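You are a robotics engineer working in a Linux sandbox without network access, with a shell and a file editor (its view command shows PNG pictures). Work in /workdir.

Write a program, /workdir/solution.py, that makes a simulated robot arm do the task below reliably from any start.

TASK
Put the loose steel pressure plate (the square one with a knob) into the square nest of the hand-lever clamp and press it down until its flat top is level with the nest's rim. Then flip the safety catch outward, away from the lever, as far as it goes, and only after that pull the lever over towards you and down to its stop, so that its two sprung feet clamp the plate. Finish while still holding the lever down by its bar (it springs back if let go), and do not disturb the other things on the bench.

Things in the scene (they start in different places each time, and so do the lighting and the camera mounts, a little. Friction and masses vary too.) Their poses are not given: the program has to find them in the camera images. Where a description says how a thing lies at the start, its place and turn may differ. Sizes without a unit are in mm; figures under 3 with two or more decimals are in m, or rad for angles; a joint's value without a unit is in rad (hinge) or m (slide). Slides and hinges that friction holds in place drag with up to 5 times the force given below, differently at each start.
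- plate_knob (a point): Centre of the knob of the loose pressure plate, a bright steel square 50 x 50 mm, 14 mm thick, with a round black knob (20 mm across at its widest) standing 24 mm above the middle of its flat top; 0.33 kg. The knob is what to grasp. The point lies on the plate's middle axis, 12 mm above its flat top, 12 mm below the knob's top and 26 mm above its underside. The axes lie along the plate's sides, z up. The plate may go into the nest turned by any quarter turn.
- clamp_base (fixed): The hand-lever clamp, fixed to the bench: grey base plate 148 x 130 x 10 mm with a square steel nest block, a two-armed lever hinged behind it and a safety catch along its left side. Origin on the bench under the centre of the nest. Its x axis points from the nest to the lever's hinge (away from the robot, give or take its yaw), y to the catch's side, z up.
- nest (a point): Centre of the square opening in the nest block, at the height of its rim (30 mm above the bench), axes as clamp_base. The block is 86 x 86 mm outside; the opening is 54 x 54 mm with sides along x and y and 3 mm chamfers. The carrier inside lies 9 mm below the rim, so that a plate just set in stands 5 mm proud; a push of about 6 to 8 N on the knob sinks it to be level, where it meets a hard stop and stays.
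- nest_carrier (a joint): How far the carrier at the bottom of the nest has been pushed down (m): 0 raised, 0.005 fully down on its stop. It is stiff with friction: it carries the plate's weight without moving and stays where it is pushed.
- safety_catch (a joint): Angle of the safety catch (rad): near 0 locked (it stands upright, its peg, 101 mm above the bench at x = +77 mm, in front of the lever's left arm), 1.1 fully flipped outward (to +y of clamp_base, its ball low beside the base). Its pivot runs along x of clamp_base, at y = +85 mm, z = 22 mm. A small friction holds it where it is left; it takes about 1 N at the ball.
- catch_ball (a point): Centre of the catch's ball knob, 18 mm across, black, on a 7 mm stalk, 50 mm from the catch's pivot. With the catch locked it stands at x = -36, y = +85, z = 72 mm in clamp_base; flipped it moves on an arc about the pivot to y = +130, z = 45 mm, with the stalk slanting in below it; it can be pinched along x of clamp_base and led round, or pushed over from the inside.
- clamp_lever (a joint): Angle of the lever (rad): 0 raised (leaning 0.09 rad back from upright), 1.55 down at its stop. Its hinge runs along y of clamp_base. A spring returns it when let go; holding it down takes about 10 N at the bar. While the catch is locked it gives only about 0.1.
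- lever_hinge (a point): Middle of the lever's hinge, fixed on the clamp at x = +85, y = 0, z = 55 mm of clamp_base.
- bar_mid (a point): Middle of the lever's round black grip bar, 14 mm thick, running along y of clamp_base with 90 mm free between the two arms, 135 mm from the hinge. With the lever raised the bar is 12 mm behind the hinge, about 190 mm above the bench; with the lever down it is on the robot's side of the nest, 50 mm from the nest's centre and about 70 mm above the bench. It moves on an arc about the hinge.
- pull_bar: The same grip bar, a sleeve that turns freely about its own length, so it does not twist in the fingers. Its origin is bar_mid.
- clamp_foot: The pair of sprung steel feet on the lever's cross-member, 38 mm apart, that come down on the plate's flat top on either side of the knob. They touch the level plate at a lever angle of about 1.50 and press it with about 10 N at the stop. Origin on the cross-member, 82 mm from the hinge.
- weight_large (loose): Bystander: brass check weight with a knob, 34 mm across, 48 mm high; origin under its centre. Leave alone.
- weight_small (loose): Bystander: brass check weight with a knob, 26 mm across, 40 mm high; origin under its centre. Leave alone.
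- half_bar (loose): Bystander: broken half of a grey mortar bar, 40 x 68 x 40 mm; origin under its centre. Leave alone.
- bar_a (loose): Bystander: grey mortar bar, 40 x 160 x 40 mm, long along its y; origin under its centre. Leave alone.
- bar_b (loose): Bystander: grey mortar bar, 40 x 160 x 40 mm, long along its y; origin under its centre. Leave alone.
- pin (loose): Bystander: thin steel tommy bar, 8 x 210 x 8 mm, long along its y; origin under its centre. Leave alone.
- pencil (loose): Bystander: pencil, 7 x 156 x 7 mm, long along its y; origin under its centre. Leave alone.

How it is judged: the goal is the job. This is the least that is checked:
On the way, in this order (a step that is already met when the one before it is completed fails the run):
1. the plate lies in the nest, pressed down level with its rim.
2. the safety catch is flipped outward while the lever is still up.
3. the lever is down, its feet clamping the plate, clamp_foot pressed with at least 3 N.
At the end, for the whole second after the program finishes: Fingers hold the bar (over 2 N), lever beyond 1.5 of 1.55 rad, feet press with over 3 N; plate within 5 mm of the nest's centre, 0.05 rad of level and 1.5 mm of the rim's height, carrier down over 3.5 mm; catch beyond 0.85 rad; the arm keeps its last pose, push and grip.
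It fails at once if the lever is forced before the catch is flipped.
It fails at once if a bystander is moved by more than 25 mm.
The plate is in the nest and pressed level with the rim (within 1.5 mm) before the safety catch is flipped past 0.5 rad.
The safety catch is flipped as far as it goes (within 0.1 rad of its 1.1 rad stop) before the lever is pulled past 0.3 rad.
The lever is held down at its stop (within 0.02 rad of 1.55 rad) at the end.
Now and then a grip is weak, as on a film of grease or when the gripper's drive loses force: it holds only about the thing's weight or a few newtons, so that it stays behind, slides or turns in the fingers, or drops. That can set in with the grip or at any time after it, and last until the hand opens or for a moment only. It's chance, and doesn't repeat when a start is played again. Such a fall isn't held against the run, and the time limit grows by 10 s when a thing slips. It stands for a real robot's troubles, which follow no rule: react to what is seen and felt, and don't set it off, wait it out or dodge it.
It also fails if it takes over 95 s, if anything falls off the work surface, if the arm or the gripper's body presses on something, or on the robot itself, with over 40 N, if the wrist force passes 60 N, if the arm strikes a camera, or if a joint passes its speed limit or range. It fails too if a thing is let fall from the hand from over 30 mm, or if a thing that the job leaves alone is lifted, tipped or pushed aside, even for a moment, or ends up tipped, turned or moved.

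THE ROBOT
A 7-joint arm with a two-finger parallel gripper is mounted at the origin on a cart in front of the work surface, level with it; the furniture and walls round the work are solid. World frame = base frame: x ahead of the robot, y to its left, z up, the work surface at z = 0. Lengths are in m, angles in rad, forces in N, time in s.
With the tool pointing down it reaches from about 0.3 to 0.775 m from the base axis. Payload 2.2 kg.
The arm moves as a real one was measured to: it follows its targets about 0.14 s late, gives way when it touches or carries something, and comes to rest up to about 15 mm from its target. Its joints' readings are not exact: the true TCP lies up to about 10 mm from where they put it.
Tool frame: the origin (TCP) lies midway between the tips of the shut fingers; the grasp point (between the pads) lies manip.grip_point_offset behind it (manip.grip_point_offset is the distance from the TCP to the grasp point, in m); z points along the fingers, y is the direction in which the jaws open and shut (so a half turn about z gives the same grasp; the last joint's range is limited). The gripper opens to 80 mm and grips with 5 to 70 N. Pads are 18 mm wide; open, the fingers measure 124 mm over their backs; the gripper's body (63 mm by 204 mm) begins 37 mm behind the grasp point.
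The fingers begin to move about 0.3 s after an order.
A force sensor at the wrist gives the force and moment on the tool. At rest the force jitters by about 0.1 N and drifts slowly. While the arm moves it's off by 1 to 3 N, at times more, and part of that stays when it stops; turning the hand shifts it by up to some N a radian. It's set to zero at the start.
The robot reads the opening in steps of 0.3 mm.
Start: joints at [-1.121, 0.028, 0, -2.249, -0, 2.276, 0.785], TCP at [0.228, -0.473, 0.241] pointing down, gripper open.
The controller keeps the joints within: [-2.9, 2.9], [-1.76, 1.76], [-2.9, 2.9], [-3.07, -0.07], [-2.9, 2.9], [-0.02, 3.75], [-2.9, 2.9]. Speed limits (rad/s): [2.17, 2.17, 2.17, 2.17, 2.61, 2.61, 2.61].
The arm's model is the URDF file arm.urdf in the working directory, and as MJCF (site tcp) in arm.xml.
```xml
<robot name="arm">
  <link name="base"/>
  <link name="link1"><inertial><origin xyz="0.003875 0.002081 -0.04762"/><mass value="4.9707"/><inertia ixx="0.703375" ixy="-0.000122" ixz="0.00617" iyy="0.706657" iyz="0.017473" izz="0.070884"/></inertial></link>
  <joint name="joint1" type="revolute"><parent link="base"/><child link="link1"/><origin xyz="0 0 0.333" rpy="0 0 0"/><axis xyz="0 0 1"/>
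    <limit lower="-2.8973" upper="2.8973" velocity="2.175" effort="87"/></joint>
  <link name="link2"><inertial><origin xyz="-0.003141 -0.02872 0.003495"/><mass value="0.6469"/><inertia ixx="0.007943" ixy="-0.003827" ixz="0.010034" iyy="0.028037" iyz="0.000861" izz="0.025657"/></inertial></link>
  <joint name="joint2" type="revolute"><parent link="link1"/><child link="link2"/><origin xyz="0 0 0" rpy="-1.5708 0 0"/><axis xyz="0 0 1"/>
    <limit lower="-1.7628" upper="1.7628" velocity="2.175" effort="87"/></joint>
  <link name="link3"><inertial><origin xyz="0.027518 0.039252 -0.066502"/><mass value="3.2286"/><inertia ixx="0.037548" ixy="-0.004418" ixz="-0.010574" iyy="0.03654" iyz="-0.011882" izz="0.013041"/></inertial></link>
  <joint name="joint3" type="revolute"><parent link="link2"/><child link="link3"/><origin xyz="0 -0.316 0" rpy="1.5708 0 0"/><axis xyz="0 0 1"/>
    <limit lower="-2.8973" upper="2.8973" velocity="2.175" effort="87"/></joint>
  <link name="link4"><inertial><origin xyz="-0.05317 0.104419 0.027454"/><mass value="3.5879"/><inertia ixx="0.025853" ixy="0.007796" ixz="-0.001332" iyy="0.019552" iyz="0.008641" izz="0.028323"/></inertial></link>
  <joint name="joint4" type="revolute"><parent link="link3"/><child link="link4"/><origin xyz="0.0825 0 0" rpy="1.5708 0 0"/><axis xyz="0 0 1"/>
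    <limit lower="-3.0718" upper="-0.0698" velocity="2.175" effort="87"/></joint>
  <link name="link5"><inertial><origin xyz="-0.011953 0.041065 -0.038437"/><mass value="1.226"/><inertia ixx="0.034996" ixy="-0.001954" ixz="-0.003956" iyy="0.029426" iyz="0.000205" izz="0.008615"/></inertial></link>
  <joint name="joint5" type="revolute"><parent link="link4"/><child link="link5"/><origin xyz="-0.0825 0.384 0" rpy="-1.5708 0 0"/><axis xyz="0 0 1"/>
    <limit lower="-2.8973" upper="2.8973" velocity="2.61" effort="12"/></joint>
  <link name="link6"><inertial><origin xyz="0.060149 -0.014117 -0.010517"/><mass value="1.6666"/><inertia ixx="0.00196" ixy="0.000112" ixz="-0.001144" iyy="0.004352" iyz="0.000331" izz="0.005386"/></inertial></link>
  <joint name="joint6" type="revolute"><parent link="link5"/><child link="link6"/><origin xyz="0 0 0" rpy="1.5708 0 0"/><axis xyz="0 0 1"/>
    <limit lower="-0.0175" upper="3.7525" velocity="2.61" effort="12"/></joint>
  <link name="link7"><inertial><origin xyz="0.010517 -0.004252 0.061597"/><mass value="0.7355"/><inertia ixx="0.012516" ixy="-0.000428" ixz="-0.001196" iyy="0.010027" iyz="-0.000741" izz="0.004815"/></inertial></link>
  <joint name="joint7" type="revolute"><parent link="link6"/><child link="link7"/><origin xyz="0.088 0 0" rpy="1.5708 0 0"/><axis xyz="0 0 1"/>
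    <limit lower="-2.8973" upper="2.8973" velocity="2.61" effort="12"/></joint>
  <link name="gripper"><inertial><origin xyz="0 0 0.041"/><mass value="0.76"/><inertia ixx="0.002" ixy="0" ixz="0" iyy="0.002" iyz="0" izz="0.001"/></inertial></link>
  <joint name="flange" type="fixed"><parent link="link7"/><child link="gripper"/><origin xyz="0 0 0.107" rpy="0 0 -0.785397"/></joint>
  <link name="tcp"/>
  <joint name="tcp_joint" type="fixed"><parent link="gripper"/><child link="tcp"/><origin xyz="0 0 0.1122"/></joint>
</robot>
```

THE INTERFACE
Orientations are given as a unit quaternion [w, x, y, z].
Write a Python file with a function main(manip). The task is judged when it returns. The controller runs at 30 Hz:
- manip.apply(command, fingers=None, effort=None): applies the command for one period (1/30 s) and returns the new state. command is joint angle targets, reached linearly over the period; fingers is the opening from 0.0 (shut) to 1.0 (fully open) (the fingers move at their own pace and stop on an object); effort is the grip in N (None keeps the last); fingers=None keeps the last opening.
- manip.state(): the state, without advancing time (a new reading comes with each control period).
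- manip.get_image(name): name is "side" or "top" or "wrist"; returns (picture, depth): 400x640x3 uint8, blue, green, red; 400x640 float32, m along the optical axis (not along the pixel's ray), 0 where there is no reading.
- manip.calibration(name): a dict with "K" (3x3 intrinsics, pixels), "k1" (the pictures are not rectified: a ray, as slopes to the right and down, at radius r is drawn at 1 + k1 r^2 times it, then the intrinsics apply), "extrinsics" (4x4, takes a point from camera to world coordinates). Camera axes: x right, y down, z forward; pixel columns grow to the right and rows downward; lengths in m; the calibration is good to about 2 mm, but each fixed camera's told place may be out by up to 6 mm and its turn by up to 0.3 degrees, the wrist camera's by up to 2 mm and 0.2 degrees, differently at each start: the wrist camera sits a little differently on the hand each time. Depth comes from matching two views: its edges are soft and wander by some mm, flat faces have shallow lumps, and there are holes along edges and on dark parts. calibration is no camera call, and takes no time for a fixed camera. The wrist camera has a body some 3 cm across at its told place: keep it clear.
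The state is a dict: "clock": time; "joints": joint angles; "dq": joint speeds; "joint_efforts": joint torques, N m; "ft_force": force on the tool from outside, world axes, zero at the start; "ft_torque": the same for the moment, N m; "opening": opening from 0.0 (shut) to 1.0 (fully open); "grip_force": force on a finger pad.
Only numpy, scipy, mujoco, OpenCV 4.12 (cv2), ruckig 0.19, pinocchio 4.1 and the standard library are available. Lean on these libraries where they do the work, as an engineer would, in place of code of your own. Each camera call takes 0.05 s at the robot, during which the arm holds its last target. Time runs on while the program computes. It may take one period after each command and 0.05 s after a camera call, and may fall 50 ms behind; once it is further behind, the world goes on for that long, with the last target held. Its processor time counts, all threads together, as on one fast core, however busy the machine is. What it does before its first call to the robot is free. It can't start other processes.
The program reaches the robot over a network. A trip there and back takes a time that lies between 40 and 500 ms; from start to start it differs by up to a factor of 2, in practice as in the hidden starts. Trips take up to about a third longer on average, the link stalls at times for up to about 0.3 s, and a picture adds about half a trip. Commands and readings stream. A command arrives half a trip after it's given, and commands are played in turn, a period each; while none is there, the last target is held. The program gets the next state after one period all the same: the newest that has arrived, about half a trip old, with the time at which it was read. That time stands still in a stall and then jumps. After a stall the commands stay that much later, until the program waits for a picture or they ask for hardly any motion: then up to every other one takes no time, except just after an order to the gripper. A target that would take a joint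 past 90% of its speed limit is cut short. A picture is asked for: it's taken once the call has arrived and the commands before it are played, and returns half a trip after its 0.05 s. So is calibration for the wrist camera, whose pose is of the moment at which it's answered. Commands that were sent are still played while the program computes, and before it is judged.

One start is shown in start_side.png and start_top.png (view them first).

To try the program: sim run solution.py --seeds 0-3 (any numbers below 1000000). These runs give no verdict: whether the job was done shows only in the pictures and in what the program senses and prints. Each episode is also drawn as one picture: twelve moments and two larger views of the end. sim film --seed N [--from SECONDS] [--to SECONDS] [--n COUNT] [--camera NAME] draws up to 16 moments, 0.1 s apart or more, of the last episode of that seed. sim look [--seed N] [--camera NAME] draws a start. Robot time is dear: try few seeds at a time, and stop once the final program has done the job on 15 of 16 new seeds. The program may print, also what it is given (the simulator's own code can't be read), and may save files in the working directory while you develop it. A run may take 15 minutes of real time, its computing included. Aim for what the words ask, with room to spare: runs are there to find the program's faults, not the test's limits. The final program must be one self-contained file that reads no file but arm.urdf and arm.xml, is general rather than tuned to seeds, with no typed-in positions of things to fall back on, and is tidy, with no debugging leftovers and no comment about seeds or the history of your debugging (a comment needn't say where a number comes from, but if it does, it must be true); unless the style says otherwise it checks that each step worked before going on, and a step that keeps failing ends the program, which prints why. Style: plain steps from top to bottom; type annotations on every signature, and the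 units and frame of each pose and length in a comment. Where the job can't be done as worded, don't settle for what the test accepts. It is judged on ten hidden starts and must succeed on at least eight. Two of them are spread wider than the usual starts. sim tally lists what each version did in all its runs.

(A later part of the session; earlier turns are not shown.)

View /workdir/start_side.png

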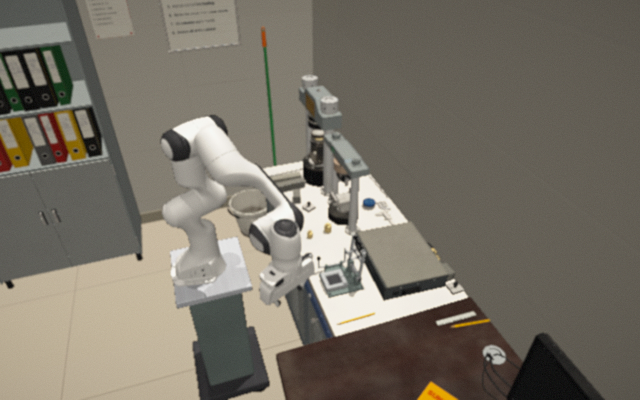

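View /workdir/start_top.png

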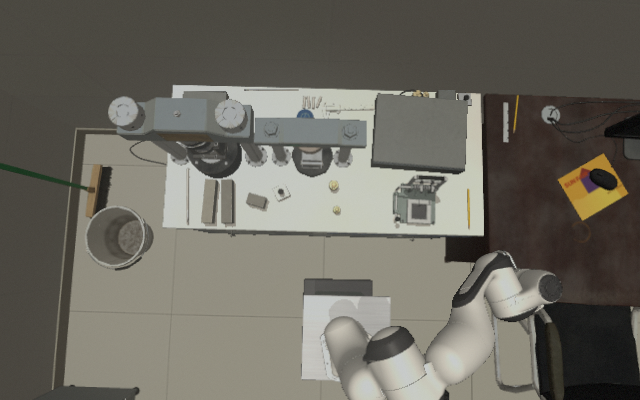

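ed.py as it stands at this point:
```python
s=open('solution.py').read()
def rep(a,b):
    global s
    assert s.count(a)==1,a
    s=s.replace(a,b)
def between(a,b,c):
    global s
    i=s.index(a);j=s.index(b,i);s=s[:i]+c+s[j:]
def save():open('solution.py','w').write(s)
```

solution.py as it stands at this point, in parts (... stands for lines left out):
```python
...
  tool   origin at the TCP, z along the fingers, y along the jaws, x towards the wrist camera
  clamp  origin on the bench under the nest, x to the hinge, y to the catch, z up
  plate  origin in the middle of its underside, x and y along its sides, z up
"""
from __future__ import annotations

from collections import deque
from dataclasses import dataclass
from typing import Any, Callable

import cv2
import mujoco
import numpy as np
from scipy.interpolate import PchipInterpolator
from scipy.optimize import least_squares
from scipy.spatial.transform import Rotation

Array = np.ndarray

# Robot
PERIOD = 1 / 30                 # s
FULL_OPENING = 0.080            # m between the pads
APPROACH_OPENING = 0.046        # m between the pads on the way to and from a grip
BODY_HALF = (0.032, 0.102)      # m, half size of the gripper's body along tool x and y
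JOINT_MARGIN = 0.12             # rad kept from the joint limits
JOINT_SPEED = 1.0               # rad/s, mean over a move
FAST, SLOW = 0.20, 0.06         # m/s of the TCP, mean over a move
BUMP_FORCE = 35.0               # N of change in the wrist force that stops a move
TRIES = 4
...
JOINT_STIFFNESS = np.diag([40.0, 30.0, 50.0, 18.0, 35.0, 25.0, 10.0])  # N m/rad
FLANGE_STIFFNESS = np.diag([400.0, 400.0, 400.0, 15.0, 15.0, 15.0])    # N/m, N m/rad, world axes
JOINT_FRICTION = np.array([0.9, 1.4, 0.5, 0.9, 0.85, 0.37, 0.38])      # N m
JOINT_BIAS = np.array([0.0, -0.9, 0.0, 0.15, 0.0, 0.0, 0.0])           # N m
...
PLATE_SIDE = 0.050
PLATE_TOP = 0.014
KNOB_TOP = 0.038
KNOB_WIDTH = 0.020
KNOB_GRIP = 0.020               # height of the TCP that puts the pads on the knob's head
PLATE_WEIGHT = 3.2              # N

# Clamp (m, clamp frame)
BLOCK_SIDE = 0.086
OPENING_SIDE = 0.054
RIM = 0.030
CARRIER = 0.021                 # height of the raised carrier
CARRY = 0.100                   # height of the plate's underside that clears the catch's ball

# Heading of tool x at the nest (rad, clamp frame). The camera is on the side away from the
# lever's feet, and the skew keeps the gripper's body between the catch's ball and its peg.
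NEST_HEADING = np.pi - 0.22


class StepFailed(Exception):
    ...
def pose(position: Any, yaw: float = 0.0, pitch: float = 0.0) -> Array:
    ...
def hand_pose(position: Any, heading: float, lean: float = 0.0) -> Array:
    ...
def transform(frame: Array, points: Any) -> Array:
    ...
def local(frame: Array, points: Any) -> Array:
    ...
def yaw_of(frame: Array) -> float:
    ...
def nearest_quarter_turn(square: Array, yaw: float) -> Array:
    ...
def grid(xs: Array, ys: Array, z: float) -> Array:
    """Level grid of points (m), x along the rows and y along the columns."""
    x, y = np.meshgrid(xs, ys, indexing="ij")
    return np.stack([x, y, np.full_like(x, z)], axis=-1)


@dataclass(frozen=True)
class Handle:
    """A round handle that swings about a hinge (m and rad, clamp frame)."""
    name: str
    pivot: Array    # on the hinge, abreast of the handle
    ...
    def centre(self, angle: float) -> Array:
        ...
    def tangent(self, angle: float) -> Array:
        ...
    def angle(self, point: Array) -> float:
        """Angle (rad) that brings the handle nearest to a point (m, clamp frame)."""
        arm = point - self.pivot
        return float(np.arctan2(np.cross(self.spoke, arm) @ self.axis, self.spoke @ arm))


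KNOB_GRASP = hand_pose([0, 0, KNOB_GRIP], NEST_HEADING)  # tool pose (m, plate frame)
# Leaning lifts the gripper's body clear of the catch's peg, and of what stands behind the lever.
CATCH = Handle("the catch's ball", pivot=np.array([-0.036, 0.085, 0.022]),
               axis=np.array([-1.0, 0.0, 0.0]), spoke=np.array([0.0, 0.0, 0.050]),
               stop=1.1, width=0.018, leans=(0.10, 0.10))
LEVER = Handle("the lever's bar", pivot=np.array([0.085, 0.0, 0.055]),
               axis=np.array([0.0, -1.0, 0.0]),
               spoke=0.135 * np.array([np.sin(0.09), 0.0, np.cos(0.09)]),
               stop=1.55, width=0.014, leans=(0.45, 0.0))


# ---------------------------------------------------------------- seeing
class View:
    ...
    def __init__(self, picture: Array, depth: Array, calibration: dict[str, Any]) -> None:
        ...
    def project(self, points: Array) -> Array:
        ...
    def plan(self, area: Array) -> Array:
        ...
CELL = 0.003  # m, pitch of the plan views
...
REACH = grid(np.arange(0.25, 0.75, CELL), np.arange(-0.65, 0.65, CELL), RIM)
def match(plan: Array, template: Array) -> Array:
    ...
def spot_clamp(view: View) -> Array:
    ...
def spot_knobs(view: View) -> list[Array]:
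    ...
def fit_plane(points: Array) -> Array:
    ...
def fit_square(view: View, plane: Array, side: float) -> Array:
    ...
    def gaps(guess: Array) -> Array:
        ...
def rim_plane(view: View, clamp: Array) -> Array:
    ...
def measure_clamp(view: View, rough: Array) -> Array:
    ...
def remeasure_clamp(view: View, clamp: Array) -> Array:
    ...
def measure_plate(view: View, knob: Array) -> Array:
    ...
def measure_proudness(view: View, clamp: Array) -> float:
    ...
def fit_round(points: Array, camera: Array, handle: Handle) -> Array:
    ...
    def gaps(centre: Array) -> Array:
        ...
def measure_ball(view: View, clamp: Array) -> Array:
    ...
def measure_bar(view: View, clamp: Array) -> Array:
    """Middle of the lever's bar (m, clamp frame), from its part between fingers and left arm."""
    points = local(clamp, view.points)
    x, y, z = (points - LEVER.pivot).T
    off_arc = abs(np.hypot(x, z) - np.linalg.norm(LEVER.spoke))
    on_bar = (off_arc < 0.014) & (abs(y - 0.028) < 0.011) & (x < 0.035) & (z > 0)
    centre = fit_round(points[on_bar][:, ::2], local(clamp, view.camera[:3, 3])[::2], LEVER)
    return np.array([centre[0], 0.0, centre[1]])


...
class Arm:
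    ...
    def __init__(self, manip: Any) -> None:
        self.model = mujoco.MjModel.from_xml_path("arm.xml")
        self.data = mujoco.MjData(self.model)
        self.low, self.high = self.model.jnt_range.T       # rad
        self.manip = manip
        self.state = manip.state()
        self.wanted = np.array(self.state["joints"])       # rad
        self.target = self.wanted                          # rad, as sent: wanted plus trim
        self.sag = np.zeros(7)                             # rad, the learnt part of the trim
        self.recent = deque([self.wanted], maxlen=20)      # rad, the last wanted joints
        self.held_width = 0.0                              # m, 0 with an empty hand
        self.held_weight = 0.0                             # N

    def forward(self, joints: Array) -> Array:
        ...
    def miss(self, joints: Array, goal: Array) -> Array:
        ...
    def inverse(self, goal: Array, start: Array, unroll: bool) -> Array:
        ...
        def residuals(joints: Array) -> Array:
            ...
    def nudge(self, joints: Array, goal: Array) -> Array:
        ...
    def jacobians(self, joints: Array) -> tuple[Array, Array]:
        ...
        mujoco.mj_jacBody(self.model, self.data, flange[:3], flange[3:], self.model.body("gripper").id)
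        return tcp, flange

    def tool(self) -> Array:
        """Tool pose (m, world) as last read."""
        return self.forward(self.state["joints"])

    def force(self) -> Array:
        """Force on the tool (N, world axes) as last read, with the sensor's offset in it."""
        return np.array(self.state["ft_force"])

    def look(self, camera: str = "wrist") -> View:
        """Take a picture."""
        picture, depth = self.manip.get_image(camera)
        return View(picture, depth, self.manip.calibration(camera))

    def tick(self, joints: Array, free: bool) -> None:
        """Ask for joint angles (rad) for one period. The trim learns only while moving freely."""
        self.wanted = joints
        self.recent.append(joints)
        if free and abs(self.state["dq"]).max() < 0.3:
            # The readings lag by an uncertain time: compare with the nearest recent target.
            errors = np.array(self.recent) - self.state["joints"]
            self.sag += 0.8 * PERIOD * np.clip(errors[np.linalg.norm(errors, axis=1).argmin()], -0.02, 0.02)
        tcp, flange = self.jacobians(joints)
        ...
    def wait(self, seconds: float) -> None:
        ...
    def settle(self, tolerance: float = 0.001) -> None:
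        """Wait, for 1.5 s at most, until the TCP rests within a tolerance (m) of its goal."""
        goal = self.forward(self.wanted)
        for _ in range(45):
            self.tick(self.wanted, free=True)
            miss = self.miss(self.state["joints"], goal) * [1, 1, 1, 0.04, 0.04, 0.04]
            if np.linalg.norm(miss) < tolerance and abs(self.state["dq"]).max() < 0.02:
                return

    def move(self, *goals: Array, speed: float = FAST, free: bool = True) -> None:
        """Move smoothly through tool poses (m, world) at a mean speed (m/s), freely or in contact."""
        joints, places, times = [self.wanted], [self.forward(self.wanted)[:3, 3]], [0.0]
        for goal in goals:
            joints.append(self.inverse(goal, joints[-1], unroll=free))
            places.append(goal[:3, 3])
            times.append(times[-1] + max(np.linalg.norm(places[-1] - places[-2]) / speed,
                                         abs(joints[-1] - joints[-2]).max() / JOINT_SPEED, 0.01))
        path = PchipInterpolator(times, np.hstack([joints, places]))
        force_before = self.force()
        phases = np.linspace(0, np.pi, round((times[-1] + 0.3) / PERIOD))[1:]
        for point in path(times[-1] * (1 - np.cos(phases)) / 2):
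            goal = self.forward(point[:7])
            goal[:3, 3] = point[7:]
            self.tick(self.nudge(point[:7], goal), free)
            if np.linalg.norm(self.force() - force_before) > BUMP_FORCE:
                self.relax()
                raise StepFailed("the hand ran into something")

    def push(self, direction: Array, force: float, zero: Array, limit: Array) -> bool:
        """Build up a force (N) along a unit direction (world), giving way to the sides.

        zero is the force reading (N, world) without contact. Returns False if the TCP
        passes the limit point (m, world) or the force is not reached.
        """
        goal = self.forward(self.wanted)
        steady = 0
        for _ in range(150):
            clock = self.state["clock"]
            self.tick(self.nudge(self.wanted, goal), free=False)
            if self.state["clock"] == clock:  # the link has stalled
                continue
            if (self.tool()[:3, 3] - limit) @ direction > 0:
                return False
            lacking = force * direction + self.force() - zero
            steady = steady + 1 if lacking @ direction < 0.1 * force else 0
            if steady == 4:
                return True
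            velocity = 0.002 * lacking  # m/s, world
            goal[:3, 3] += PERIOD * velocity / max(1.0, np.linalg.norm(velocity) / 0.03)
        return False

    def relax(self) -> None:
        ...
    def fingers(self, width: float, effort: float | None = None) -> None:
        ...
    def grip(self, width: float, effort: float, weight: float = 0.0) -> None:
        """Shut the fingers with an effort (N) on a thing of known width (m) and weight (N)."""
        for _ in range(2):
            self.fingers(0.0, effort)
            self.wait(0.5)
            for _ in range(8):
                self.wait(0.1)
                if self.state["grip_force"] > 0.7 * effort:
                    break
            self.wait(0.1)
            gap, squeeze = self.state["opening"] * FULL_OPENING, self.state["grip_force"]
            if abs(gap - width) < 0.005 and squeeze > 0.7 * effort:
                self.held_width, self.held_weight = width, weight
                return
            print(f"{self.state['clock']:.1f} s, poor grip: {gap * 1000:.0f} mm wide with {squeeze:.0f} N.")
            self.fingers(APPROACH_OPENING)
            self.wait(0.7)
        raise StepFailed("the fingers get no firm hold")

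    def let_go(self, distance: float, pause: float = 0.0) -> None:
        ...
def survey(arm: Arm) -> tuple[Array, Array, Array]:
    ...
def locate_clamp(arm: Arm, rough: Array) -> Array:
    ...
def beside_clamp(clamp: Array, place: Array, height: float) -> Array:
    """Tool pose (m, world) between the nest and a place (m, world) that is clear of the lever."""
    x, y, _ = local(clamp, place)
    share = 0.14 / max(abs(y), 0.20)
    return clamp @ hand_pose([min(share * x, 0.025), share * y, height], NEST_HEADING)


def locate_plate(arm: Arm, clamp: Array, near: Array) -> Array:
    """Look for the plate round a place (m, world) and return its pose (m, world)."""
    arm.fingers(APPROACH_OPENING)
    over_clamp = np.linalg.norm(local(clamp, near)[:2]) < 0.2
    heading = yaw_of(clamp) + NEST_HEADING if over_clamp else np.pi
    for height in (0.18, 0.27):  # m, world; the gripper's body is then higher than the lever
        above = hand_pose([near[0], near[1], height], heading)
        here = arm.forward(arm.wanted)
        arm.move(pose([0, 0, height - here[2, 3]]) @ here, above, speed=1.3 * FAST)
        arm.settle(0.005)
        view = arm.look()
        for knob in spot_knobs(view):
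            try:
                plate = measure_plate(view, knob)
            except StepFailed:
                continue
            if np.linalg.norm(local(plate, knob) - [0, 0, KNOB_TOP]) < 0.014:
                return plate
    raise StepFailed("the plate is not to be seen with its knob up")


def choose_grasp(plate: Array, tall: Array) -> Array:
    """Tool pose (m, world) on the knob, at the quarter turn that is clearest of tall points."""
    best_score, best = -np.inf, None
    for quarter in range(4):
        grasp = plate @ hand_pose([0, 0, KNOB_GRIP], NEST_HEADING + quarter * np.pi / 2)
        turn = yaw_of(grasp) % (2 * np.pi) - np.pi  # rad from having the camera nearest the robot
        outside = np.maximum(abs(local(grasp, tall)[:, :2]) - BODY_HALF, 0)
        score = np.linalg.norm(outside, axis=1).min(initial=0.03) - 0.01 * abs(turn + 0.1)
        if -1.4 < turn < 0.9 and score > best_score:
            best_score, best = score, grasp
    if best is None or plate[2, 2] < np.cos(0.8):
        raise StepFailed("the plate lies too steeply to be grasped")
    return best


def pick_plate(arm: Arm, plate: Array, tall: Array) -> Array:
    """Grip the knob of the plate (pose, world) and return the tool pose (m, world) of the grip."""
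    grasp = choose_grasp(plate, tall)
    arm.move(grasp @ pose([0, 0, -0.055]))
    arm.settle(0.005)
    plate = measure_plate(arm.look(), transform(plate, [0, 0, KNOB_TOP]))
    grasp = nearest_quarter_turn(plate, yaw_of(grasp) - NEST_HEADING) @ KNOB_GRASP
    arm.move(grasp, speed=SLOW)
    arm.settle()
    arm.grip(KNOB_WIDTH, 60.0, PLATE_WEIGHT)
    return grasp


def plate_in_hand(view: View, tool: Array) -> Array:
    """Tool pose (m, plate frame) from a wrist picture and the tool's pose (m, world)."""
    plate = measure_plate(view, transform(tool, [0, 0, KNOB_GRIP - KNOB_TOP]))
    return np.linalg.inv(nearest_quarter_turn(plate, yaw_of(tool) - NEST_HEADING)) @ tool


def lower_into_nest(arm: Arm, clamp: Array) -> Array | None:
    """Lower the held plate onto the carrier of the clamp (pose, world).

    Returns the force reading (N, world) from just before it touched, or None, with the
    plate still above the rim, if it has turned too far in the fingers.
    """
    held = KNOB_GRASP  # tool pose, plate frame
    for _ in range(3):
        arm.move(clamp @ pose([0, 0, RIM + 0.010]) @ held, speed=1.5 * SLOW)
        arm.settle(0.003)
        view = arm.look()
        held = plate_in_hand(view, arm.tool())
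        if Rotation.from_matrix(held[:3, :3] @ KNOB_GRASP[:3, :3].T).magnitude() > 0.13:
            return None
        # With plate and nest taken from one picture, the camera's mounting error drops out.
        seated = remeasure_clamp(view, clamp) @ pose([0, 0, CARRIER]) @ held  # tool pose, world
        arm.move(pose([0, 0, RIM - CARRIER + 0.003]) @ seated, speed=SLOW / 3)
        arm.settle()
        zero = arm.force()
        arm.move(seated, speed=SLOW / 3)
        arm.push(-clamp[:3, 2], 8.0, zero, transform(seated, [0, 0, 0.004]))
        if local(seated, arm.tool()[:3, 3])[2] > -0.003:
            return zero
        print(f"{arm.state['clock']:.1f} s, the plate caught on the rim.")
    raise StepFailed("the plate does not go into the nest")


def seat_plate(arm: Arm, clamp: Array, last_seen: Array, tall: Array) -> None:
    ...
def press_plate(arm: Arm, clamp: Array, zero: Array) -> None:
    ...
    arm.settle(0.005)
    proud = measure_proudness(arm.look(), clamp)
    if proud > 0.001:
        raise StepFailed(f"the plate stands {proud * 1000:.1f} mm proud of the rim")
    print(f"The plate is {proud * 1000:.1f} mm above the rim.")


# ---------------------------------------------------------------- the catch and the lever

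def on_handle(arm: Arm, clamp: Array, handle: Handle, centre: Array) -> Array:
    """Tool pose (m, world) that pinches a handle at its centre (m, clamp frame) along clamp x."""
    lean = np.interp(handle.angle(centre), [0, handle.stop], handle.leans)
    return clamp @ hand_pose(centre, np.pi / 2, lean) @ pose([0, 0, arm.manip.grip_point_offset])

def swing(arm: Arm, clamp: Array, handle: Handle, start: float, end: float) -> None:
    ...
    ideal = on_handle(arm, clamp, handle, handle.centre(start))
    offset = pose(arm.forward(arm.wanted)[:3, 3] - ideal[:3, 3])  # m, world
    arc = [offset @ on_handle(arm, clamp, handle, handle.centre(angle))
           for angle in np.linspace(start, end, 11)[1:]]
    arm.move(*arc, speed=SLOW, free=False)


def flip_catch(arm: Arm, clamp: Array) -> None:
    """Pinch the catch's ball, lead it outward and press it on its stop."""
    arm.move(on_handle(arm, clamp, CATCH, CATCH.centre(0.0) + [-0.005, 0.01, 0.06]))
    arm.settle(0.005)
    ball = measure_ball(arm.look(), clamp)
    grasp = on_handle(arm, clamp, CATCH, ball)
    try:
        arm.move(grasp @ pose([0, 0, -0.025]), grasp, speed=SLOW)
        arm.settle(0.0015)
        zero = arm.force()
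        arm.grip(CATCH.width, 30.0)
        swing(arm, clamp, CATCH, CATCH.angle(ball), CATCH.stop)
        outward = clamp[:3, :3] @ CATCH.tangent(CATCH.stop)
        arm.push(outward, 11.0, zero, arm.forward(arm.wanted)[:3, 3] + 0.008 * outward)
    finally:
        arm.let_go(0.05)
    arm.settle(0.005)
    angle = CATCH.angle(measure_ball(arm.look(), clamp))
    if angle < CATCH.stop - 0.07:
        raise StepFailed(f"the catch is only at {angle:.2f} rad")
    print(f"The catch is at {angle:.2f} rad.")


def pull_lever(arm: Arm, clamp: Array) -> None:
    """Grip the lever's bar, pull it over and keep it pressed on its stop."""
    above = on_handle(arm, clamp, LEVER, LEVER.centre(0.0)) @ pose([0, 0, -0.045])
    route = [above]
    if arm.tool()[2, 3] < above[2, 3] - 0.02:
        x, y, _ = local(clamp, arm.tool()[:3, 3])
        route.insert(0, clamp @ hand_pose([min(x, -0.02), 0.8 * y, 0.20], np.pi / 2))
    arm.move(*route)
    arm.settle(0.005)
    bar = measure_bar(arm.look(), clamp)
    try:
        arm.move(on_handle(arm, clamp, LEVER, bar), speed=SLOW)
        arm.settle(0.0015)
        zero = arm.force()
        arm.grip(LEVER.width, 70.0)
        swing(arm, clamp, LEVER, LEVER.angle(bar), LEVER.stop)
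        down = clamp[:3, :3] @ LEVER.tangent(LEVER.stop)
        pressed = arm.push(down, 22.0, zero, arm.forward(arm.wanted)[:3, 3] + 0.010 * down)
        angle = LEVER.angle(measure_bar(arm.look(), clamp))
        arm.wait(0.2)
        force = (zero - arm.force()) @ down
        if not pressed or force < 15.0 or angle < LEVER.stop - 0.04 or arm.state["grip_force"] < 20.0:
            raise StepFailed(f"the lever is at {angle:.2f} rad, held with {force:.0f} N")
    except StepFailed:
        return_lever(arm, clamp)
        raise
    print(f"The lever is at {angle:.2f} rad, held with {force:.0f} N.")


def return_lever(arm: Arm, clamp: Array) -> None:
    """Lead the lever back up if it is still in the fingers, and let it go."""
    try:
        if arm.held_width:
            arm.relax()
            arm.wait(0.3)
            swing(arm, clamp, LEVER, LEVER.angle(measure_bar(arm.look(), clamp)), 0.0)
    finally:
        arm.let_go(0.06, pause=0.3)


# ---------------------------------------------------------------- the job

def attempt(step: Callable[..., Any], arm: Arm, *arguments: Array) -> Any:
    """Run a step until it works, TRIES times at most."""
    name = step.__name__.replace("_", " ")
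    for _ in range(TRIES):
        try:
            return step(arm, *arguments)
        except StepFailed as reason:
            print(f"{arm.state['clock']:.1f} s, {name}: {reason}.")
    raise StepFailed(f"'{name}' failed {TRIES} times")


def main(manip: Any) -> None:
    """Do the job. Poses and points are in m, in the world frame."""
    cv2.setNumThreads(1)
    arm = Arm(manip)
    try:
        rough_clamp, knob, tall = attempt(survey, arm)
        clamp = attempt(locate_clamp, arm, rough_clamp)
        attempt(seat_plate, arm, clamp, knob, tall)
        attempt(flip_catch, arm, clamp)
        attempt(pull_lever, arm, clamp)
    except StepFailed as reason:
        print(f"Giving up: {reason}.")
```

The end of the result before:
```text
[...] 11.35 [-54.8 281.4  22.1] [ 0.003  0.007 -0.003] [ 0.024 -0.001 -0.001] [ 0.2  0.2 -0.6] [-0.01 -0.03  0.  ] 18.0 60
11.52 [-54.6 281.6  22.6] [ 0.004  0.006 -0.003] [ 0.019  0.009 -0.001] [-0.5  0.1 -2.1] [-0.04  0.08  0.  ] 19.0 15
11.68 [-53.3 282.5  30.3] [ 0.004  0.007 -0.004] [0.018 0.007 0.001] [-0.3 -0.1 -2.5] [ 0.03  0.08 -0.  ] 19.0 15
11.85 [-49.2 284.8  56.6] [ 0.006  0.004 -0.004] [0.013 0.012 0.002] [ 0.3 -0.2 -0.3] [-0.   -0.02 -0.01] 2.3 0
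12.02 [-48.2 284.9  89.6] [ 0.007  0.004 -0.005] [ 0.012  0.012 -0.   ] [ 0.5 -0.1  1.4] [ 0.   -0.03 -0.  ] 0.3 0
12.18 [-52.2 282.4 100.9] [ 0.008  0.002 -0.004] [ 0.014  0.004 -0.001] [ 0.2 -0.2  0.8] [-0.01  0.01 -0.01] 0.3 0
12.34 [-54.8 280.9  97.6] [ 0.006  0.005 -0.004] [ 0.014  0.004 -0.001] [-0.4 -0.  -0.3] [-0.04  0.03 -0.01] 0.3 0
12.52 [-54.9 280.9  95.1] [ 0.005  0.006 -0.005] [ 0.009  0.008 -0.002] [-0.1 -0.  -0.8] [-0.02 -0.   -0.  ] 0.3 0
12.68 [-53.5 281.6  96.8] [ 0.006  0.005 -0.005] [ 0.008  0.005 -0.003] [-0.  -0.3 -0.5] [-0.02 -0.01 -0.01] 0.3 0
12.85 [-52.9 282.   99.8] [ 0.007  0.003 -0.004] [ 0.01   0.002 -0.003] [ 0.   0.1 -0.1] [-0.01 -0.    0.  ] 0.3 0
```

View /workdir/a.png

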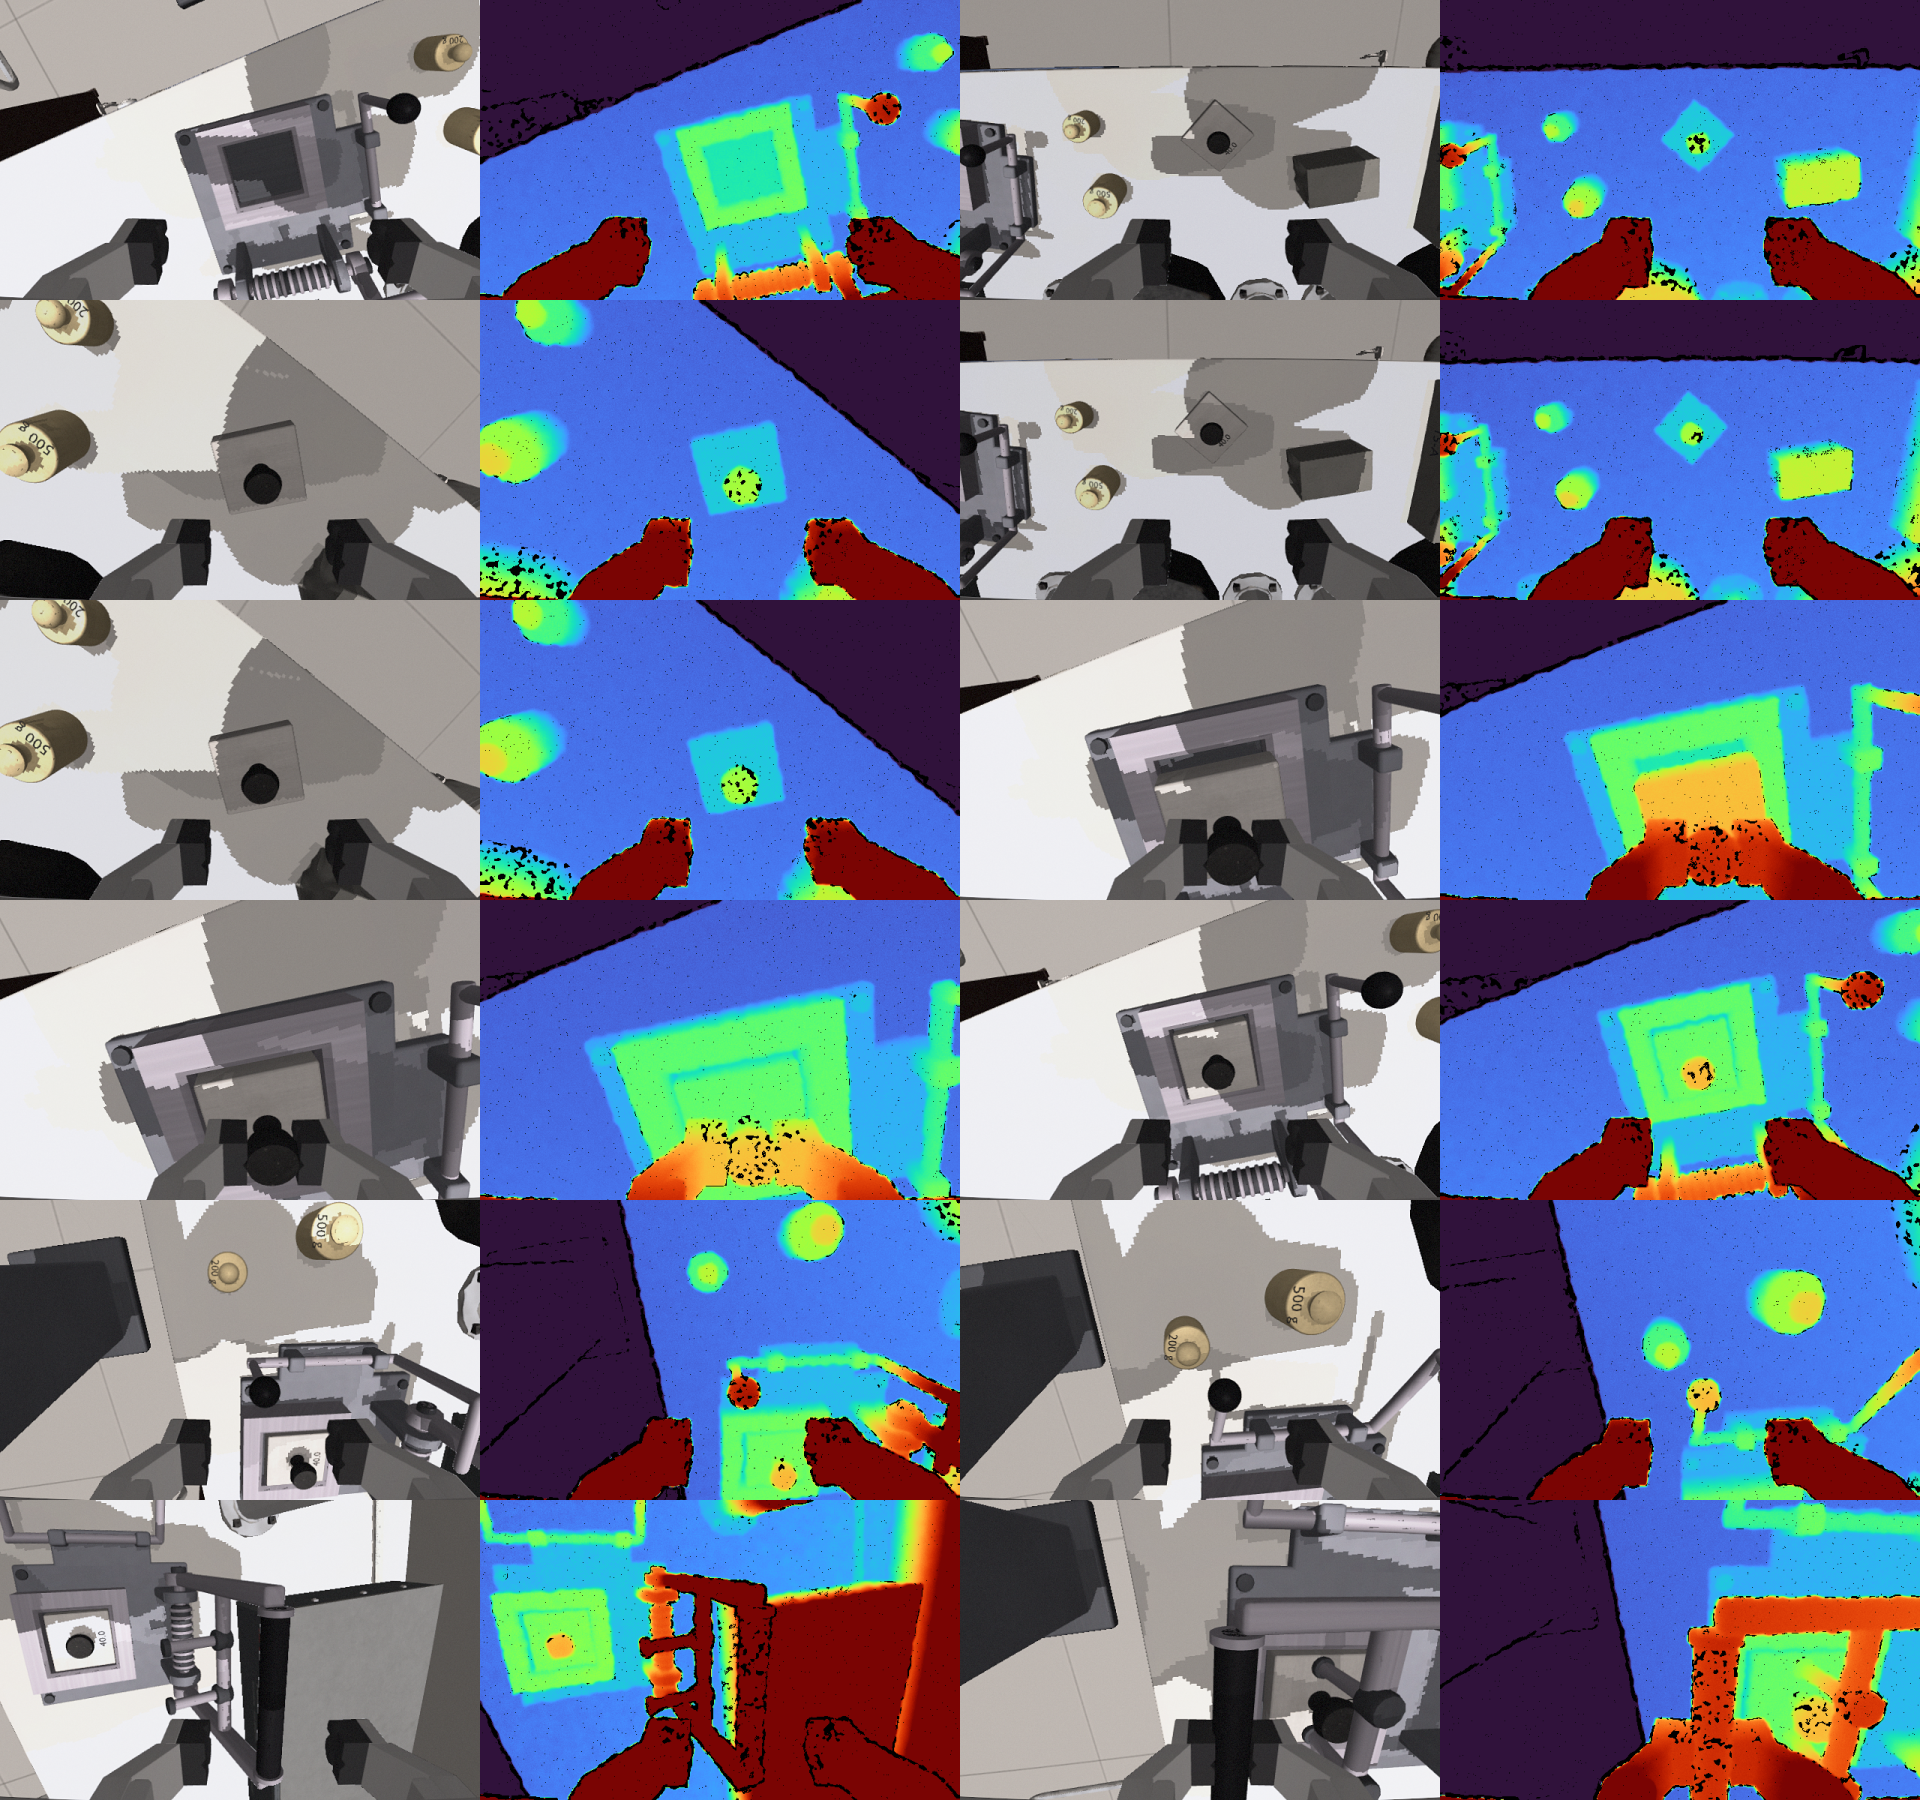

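```bash
cd /workdir; python - <<'E'
from ed import *
# tare kept by the arm
rep('''        self.held_weight = 0.0                             # N
''','''        self.held_weight = 0.0                             # N
        self.force_zero = np.zeros(3)                      # N, world axes
''')
between('    def force(','    def look(','''    def force(self) -> Array:
        """Force on the tool (N, world axes) as last read, counted from the last tare."""
        return self.state["ft_force"] - self.force_zero

    def tare(self) -> None:
        """Take the present force as zero: the sensor's offset shifts as the hand turns."""
        self.force_zero = np.array(self.state["ft_force"])

    def report(self, text: str) -> None:
        """Print a line with the time (s)."""
        print(f"{self.state['clock']:5.1f} s: {text}")

''')
between('    def push(','        goal = self.forward(self.wanted)\n        steady','''    def push(self, direction: Array, force: float, limit: Array) -> bool:
        """Build up a force (N) along a unit direction (world), giving way to the sides.

        Returns False if the TCP passes the limit point (m, world) or the force is not reached.
        """
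''')
rep('self.force() - zero','self.force()')
rep('''if abs(gap - width) < 0.005 and squeeze > 0.7 * effort:''','''if abs(gap - width) < 0.005 and self.is_firm(effort):''')
rep('''                if self.state["grip_force"] > 0.7 * effort:''','''                if self.is_firm(effort):''')
rep('''    def grip(''','''    def is_firm(self, effort: float) -> bool:
        """Whether the pads press with about the effort (N) that was ordered."""
        return self.state["grip_force"] > 0.7 * effort

    def grip(''')
rep('''print(f"{self.state['clock']:.1f} s, poor grip: {gap * 1000:.0f} mm wide with {squeeze:.0f} N.")''','''self.report(f"poor grip, {gap * 1000:.0f} mm wide with {squeeze:.0f} N")''')
rep('APPROACH_OPENING = 0.046','APPROACH_OPENING = 0.038')
rep('TRIES = 4\n','FIRM, GENTLE = 70.0, 30.0       # N of grip\nTRIES = 4\n')
rep('arm.grip(KNOB_WIDTH, 60.0,','arm.grip(KNOB_WIDTH, FIRM,')
rep('pivot=np.array([0.085, 0.0, 0.055])','pivot=np.array([0.085, -0.018, 0.055])')
rep("# on the hinge, abreast of the handle","# on the hinge, abreast of the place where the handle is held")
rep('''and of what stands behind the lever.
''','''and of what stands behind the lever.
# The bar is held right of its middle, which leaves more of it in the wrist camera's view.
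''')
rep('"""Middle of the lever\'s bar (m, clamp frame), from its part between fingers and left arm."""','"""Place to hold the lever\'s bar (m, clamp frame), from its part left of the fingers."""')
rep('(abs(y - 0.028) < 0.011)','(abs(y - 0.036) < 0.018)')
rep('[centre[0], 0.0, centre[1]]','[centre[0], LEVER.pivot[1], centre[1]]')
between('def locate_plate','def choose_grasp','''def locate_plate(arm: Arm, clamp: Array, near: Array) -> Array | None:
    """Look round a place (m, world) for the plate: its pose (m, world), or None if in the nest."""
    arm.fingers(FULL_OPENING)
    over_clamp = np.linalg.norm(local(clamp, near)[:2]) < 0.2
    heading = yaw_of(clamp) + NEST_HEADING if over_clamp else np.pi
    for height in (0.18, 0.27):  # m, world; the gripper's body is then higher than the lever
        here = arm.forward(arm.wanted)
        arm.move(pose([0, 0, height - here[2, 3]]) @ here, hand_pose([*near[:2], height], heading),
                 speed=1.3 * FAST)
        arm.settle(0.005)
        view = arm.look()
        for knob in spot_knobs(view):
            with suppress(StepFailed):
                over_nest = np.linalg.norm(local(clamp, knob)[:2]) < 0.012
                if over_nest and measure_proudness(view, clamp) < SET_IN:
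                    return None
                plate = measure_plate(view, knob)
                if np.linalg.norm(local(plate, knob) - [0, 0, KNOB_TOP]) < 0.014:
                    return plate
    raise StepFailed("the plate is not to be seen with its knob up")


''')
rep('''CARRY = 0.100 ''','''SET_IN = 0.007                  # a plate any prouder of the rim is not lying on the carrier
CARRY = 0.100 ''')
rep('''    grasp = choose_grasp(plate, tall)
''','''    grasp = choose_grasp(plate, tall)
    arm.fingers(APPROACH_OPENING)
''')
between('def lower_into_nest','# ---------------------------------------------------------------- the catch','''def lower_into_nest(arm: Arm, clamp: Array) -> None:
    """Lower the held plate onto the carrier of the clamp (pose in m, world)."""
    held = KNOB_GRASP  # tool pose (m, plate frame)
    for _ in range(3):
        arm.move(clamp @ pose([0, 0, RIM + 0.010]) @ held, speed=1.5 * SLOW)
        arm.settle(0.003)
        view = arm.look()
        held = plate_in_hand(view, arm.tool())
        if Rotation.from_matrix(held[:3, :3] @ KNOB_GRASP[:3, :3].T).magnitude() > 0.13:
            raise StepFailed("the plate turned in the fingers")
        # With plate and nest taken from one picture, the camera's mounting error drops out.
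        seated = remeasure_clamp(view, clamp) @ pose([0, 0, CARRIER]) @ held  # tool pose (m, world)
        arm.move(pose([0, 0, RIM - CARRIER + 0.003]) @ seated, speed=SLOW / 3)
        arm.settle()
        arm.tare()
        arm.move(seated, speed=SLOW / 3)
        arm.push(-clamp[:3, 2], 8.0, transform(seated, [0, 0, -0.001]))
        if local(seated, arm.tool()[:3, 3])[2] > -0.003:
            return
        arm.report("the plate caught on the rim")
    raise StepFailed("the plate does not go into the nest")


def carry_to_nest(arm: Arm, clamp: Array, grasp: Array) -> None:
    """Take the plate from a tool pose to the clamp (poses in m, world), or else put it back."""
    height = CARRY + KNOB_GRIP  # m, of the TCP in the clamp frame
    lifted = pose([0, 0, height - local(clamp, grasp[:3, 3])[2]]) @ grasp  # tool poses (m, world)
    beside = beside_clamp(clamp, grasp[:3, 3], height)
    over_nest = clamp @ pose([0, 0, CARRY]) @ KNOB_GRASP
    way_back = [lifted]
    try:
        arm.move(lifted, speed=2 * SLOW)
        if not arm.is_firm(FIRM):
            raise StepFailed("the grip has gone weak")
        arm.move(beside, over_nest)
        way_back = [over_nest, beside, lifted]
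        lower_into_nest(arm, clamp)
    except StepFailed:
        if arm.held_width:
            arm.move(*way_back)
            arm.move(grasp, speed=1.5 * SLOW, free=False)
        raise


def place_plate(arm: Arm, clamp: Array, last_seen: Array, tall: Array) -> None:
    """Fetch the plate and set it in the nest, keeping hold of it.

    The clamp's pose, the tall points and last_seen are in m, world; last_seen is kept up to
    date, so that a further try knows where to look.
    """
    plate = locate_plate(arm, clamp, last_seen)
    if plate is None:
        return
    try:
        carry_to_nest(arm, clamp, pick_plate(arm, plate, tall))
    except StepFailed:
        last_seen[:] = arm.tool()[:3, 3]
        arm.let_go(0.04, pause=0.4)
        raise


def press_plate(arm: Arm, clamp: Array) -> None:
    """Press the plate in the clamp (pose in m, world), harder each time, until it is seen level."""
    try:
        if not arm.held_width:
            arm.fingers(APPROACH_OPENING)
            arm.move(clamp @ pose([0, 0, CARRIER + 0.04]) @ KNOB_GRASP)
            arm.move(clamp @ pose([0, 0, CARRIER - 0.001]) @ KNOB_GRASP, speed=SLOW)
            arm.settle()
            arm.tare()
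            arm.grip(KNOB_WIDTH, FIRM)
        for force in (20.0, 35.0, 48.0):  # N
            arm.push(-clamp[:3, 2], force, transform(clamp, [0, 0, RIM - 0.008]))
            if not 0.0007 < measure_proudness(arm.look(), clamp) < SET_IN:
                break
    finally:
        arm.let_go(0.08)
    arm.settle(0.005)
    proud = measure_proudness(arm.look(), clamp)
    if proud > 0.001:
        raise StepFailed(f"the plate stands {proud * 1000:.1f} mm proud of the rim")
    arm.report(f"the plate is level with the rim to {proud * 1000:.1f} mm")


def seat_plate(arm: Arm, clamp: Array, last_seen: Array, tall: Array) -> None:
    """Set the plate in the nest and press it level (arguments as for place_plate)."""
    place_plate(arm, clamp, last_seen, tall)
    press_plate(arm, clamp)


''')
between('def flip_catch','# ---------------------------------------------------------------- the job','''def flip_catch(arm: Arm, clamp: Array) -> None:
    """Pinch the catch's ball, lead it outward and press it on its stop (clamp pose in m, world)."""
    arm.move(on_handle(arm, clamp, CATCH, CATCH.centre(0.0) + [-0.005, 0.01, 0.06]))
    arm.settle(0.005)
    view = arm.look()
    clamp = remeasure_clamp(view, clamp)
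    ball = measure_ball(view, clamp)            # m, clamp frame
    grasp = on_handle(arm, clamp, CATCH, ball)  # tool pose (m, world)
    try:
        arm.move(grasp @ pose([0, 0, -0.025]), grasp, speed=SLOW)
        arm.settle(0.0015)
        arm.tare()
        arm.grip(CATCH.width, GENTLE)
        swing(arm, clamp, CATCH, CATCH.angle(ball), CATCH.stop)
        outward = clamp[:3, :3] @ CATCH.tangent(CATCH.stop)
        arm.push(outward, 11.0, arm.forward(arm.wanted)[:3, 3] + 0.005 * outward)
    finally:
        arm.let_go(0.05)
    arm.settle(0.005)
    angle = CATCH.angle(measure_ball(arm.look(), clamp))
    if angle < CATCH.stop - 0.06:
        raise StepFailed(f"the catch is only at {angle:.2f} rad")
    arm.report(f"the catch is at {angle:.2f} rad")


def pull_lever(arm: Arm, clamp: Array) -> None:
    """Grip the bar, pull the lever over and keep it on its stop (clamp pose in m, world)."""
    route = [on_handle(arm, clamp, LEVER, LEVER.centre(0.0)) @ pose([0, 0, -0.045])]  # m, world
    x, y, z = local(clamp, arm.forward(arm.wanted)[:3, 3])  # m, clamp frame
    if z < 0.20:
        route.insert(0, clamp @ hand_pose([min(x, -0.02), 0.8 * y, 0.20], np.pi / 2))
    arm.move(*route)
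    arm.settle(0.005)
    view = arm.look()
    clamp = remeasure_clamp(view, clamp)
    bar = measure_bar(view, clamp)  # m, clamp frame
    try:
        arm.move(on_handle(arm, clamp, LEVER, bar), speed=SLOW)
        arm.settle(0.0015)
        arm.tare()
        arm.grip(LEVER.width, FIRM)
        swing(arm, clamp, LEVER, LEVER.angle(bar), LEVER.stop)
        down = clamp[:3, :3] @ LEVER.tangent(LEVER.stop)
        pressed = arm.push(down, 22.0, arm.forward(arm.wanted)[:3, 3] + 0.010 * down)
        angle = LEVER.angle(measure_bar(arm.look(), clamp))
        arm.wait(0.2)
        force = -arm.force() @ down
        if not (pressed and force > 16.0 and angle > LEVER.stop - 0.03 and arm.is_firm(FIRM)):
            raise StepFailed(f"the lever is at {angle:.2f} rad, held down with {force:.0f} N "
                             f"by a grip of {arm.state['grip_force']:.0f} N")
    except StepFailed:
        return_lever(arm, clamp)
        raise
    arm.report(f"the lever is at {angle:.2f} rad, held down with {force:.0f} N")


def return_lever(arm: Arm, clamp: Array) -> None:
    """Lead the lever back up if it is still held, and let it go (clamp pose in m, world)."""
    try:
        if arm.held_width:
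            arm.relax()
            arm.wait(0.3)
            bar = local(clamp, transform(arm.tool(), [0, 0, -arm.manip.grip_point_offset]))
            with suppress(StepFailed):  # it may have slid in the fingers, so the camera knows better
                bar = measure_bar(arm.look(), clamp)
            swing(arm, clamp, LEVER, LEVER.angle(bar), 0.0)
    finally:
        arm.let_go(0.06, pause=0.3)


''')
rep('''print(f"{arm.state['clock']:.1f} s, {name}: {reason}.")''','''arm.report(f"{name}: {reason}")''')
rep('''print(f"Giving up: {reason}.")''','''arm.report(f"giving up, because {reason}")''')
rep('from dataclasses','from contextlib import suppress\nfrom dataclasses')
save()
E
cat > fault.py <<'E'

_m0=main
def main(manip):
    mode=int(abs(manip.calibration('top')['extrinsics'][0][3])*1e6)
    mode={310412:0,310188:1,296460:2,311710:3}[mode];st={'done':set(),'C':None}
    global locate_clamp
    lc=locate_clamp
    def locate_clamp(a,r):st['C']=lc(a,r);return st['C']
    tk=Arm.tick
    def once(s,k,**kw):
        if k not in st['done']:st['done'].add(k);print('INJECT',k,s.state['clock']);s.manip.apply(s.target,**kw)
    def tick(s,j,free):
        if st['C'] is not None:
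            p=local(st['C'],s.tool()[:3,3])
            if s.held_width==KNOB_WIDTH:
                if (mode==0 and p[1]<.3) or (mode==1 and p[1]<.005 and p[2]<.10) or (mode==2 and p[1]<.17): once(s,'drop',fingers=.3)
                if 'drop' in st['done'] and s.state['opening']>.285:
                    st['n']=st.get('n',0)+1
                    if st['n']>1:once(s,'shut',fingers=0.)
                if mode==3 and p[1]<.01 and p[2]<.046:once(s,'weakpress',fingers=0.,effort=5)
            if s.held_width==CATCH.width and mode in(1,3):once(s,'weakcatch',fingers=0.,effort=5)
            if s.held_width==LEVER.width and (mode==3 or mode==0 and p[2]<.1):once(s,'weaklever',fingers=0.,effort=5)
        tk(s,j,free)
    Arm.tick=tick
    _m0(manip)
E
sh go 0-3 fault.py
```

```text
seed 0: ran (73.0 s, 0.14 s of it while the program computed)
  peaks : {'wrist_N': 54.07, 'joint_speed': 0.55}
  printed:
    INJECT drop 16.3583
    INJECT shut 16.8917
     19.4 s: seat plate: it slipped out of the fingers
     36.3 s: the plate is level with the rim to 0.3 mm
     47.2 s: the catch is at 1.11 rad
    INJECT weaklever 54.9667
     59.2 s: pull lever: it slipped out of the fingers
     60.3 s: pull lever: the hand ran into something
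     61.1 s: pull lever: the hand ran into something
     71.6 s: the lever is at 1.57 rad, held down with 21 N
seed 1: ran (49.44 s, 0.13 s of it while the program computed)
  peaks : {'wrist_N': 22.92, 'joint_speed': 0.56}
  printed:
    INJECT drop 14.4167
    INJECT shut 14.9417
     17.4 s: seat plate: it slipped out of the fingers
     26.7 s: the plate is level with the rim to 0.0 mm
    INJECT weakcatch 31.5667
     37.5 s: the catch is at 1.11 rad
     48.0 s: the lever is at 1.57 rad, held down with 22 N
seed 2: ran (27.25 s, 0.07 s of it while the program computed)
  peaks : {'wrist_N': 3.9, 'joint_speed': 0.56}
  printed:
    INJECT drop 13.8333
    INJECT shut 14.3667
     16.8 s: seat plate: it slipped out of the fingers
     19.1 s: seat plate: the plate is not to be seen with its knob up
     22.7 s: seat plate: the plate lies too steeply to be grasped
     25.9 s: seat plate: the plate lies too steeply to be grasped
     25.9 s: giving up, because 'seat plate' failed 4 times
seed 3: stopped at 45.48 s: the force at the wrist passed 60 N (45.48 s, 0.05 s of it while the program computed)
  peaks : {'wrist_N': 63.28, 'joint_speed': 0.56}
  printed:
    INJECT weakpress 17.05
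     22.6 s: the plate is level with the rim to 0.2 mm
    INJECT weakcatch 27.3417
     33.2 s: the catch is at 1.11 rad
    INJECT weaklever 37.7917
     44.8 s: pull lever: it slipped out of the fingers
seed 0 drawn, picture: /workdir/pics/film_17_0.png
seed 1 drawn, picture: /workdir/pics/film_17_1.png
seed 2 drawn, picture: /workdir/pics/film_17_2.png
seed 3 drawn, picture: /workdir/pics/film_17_3.png
4 run
```

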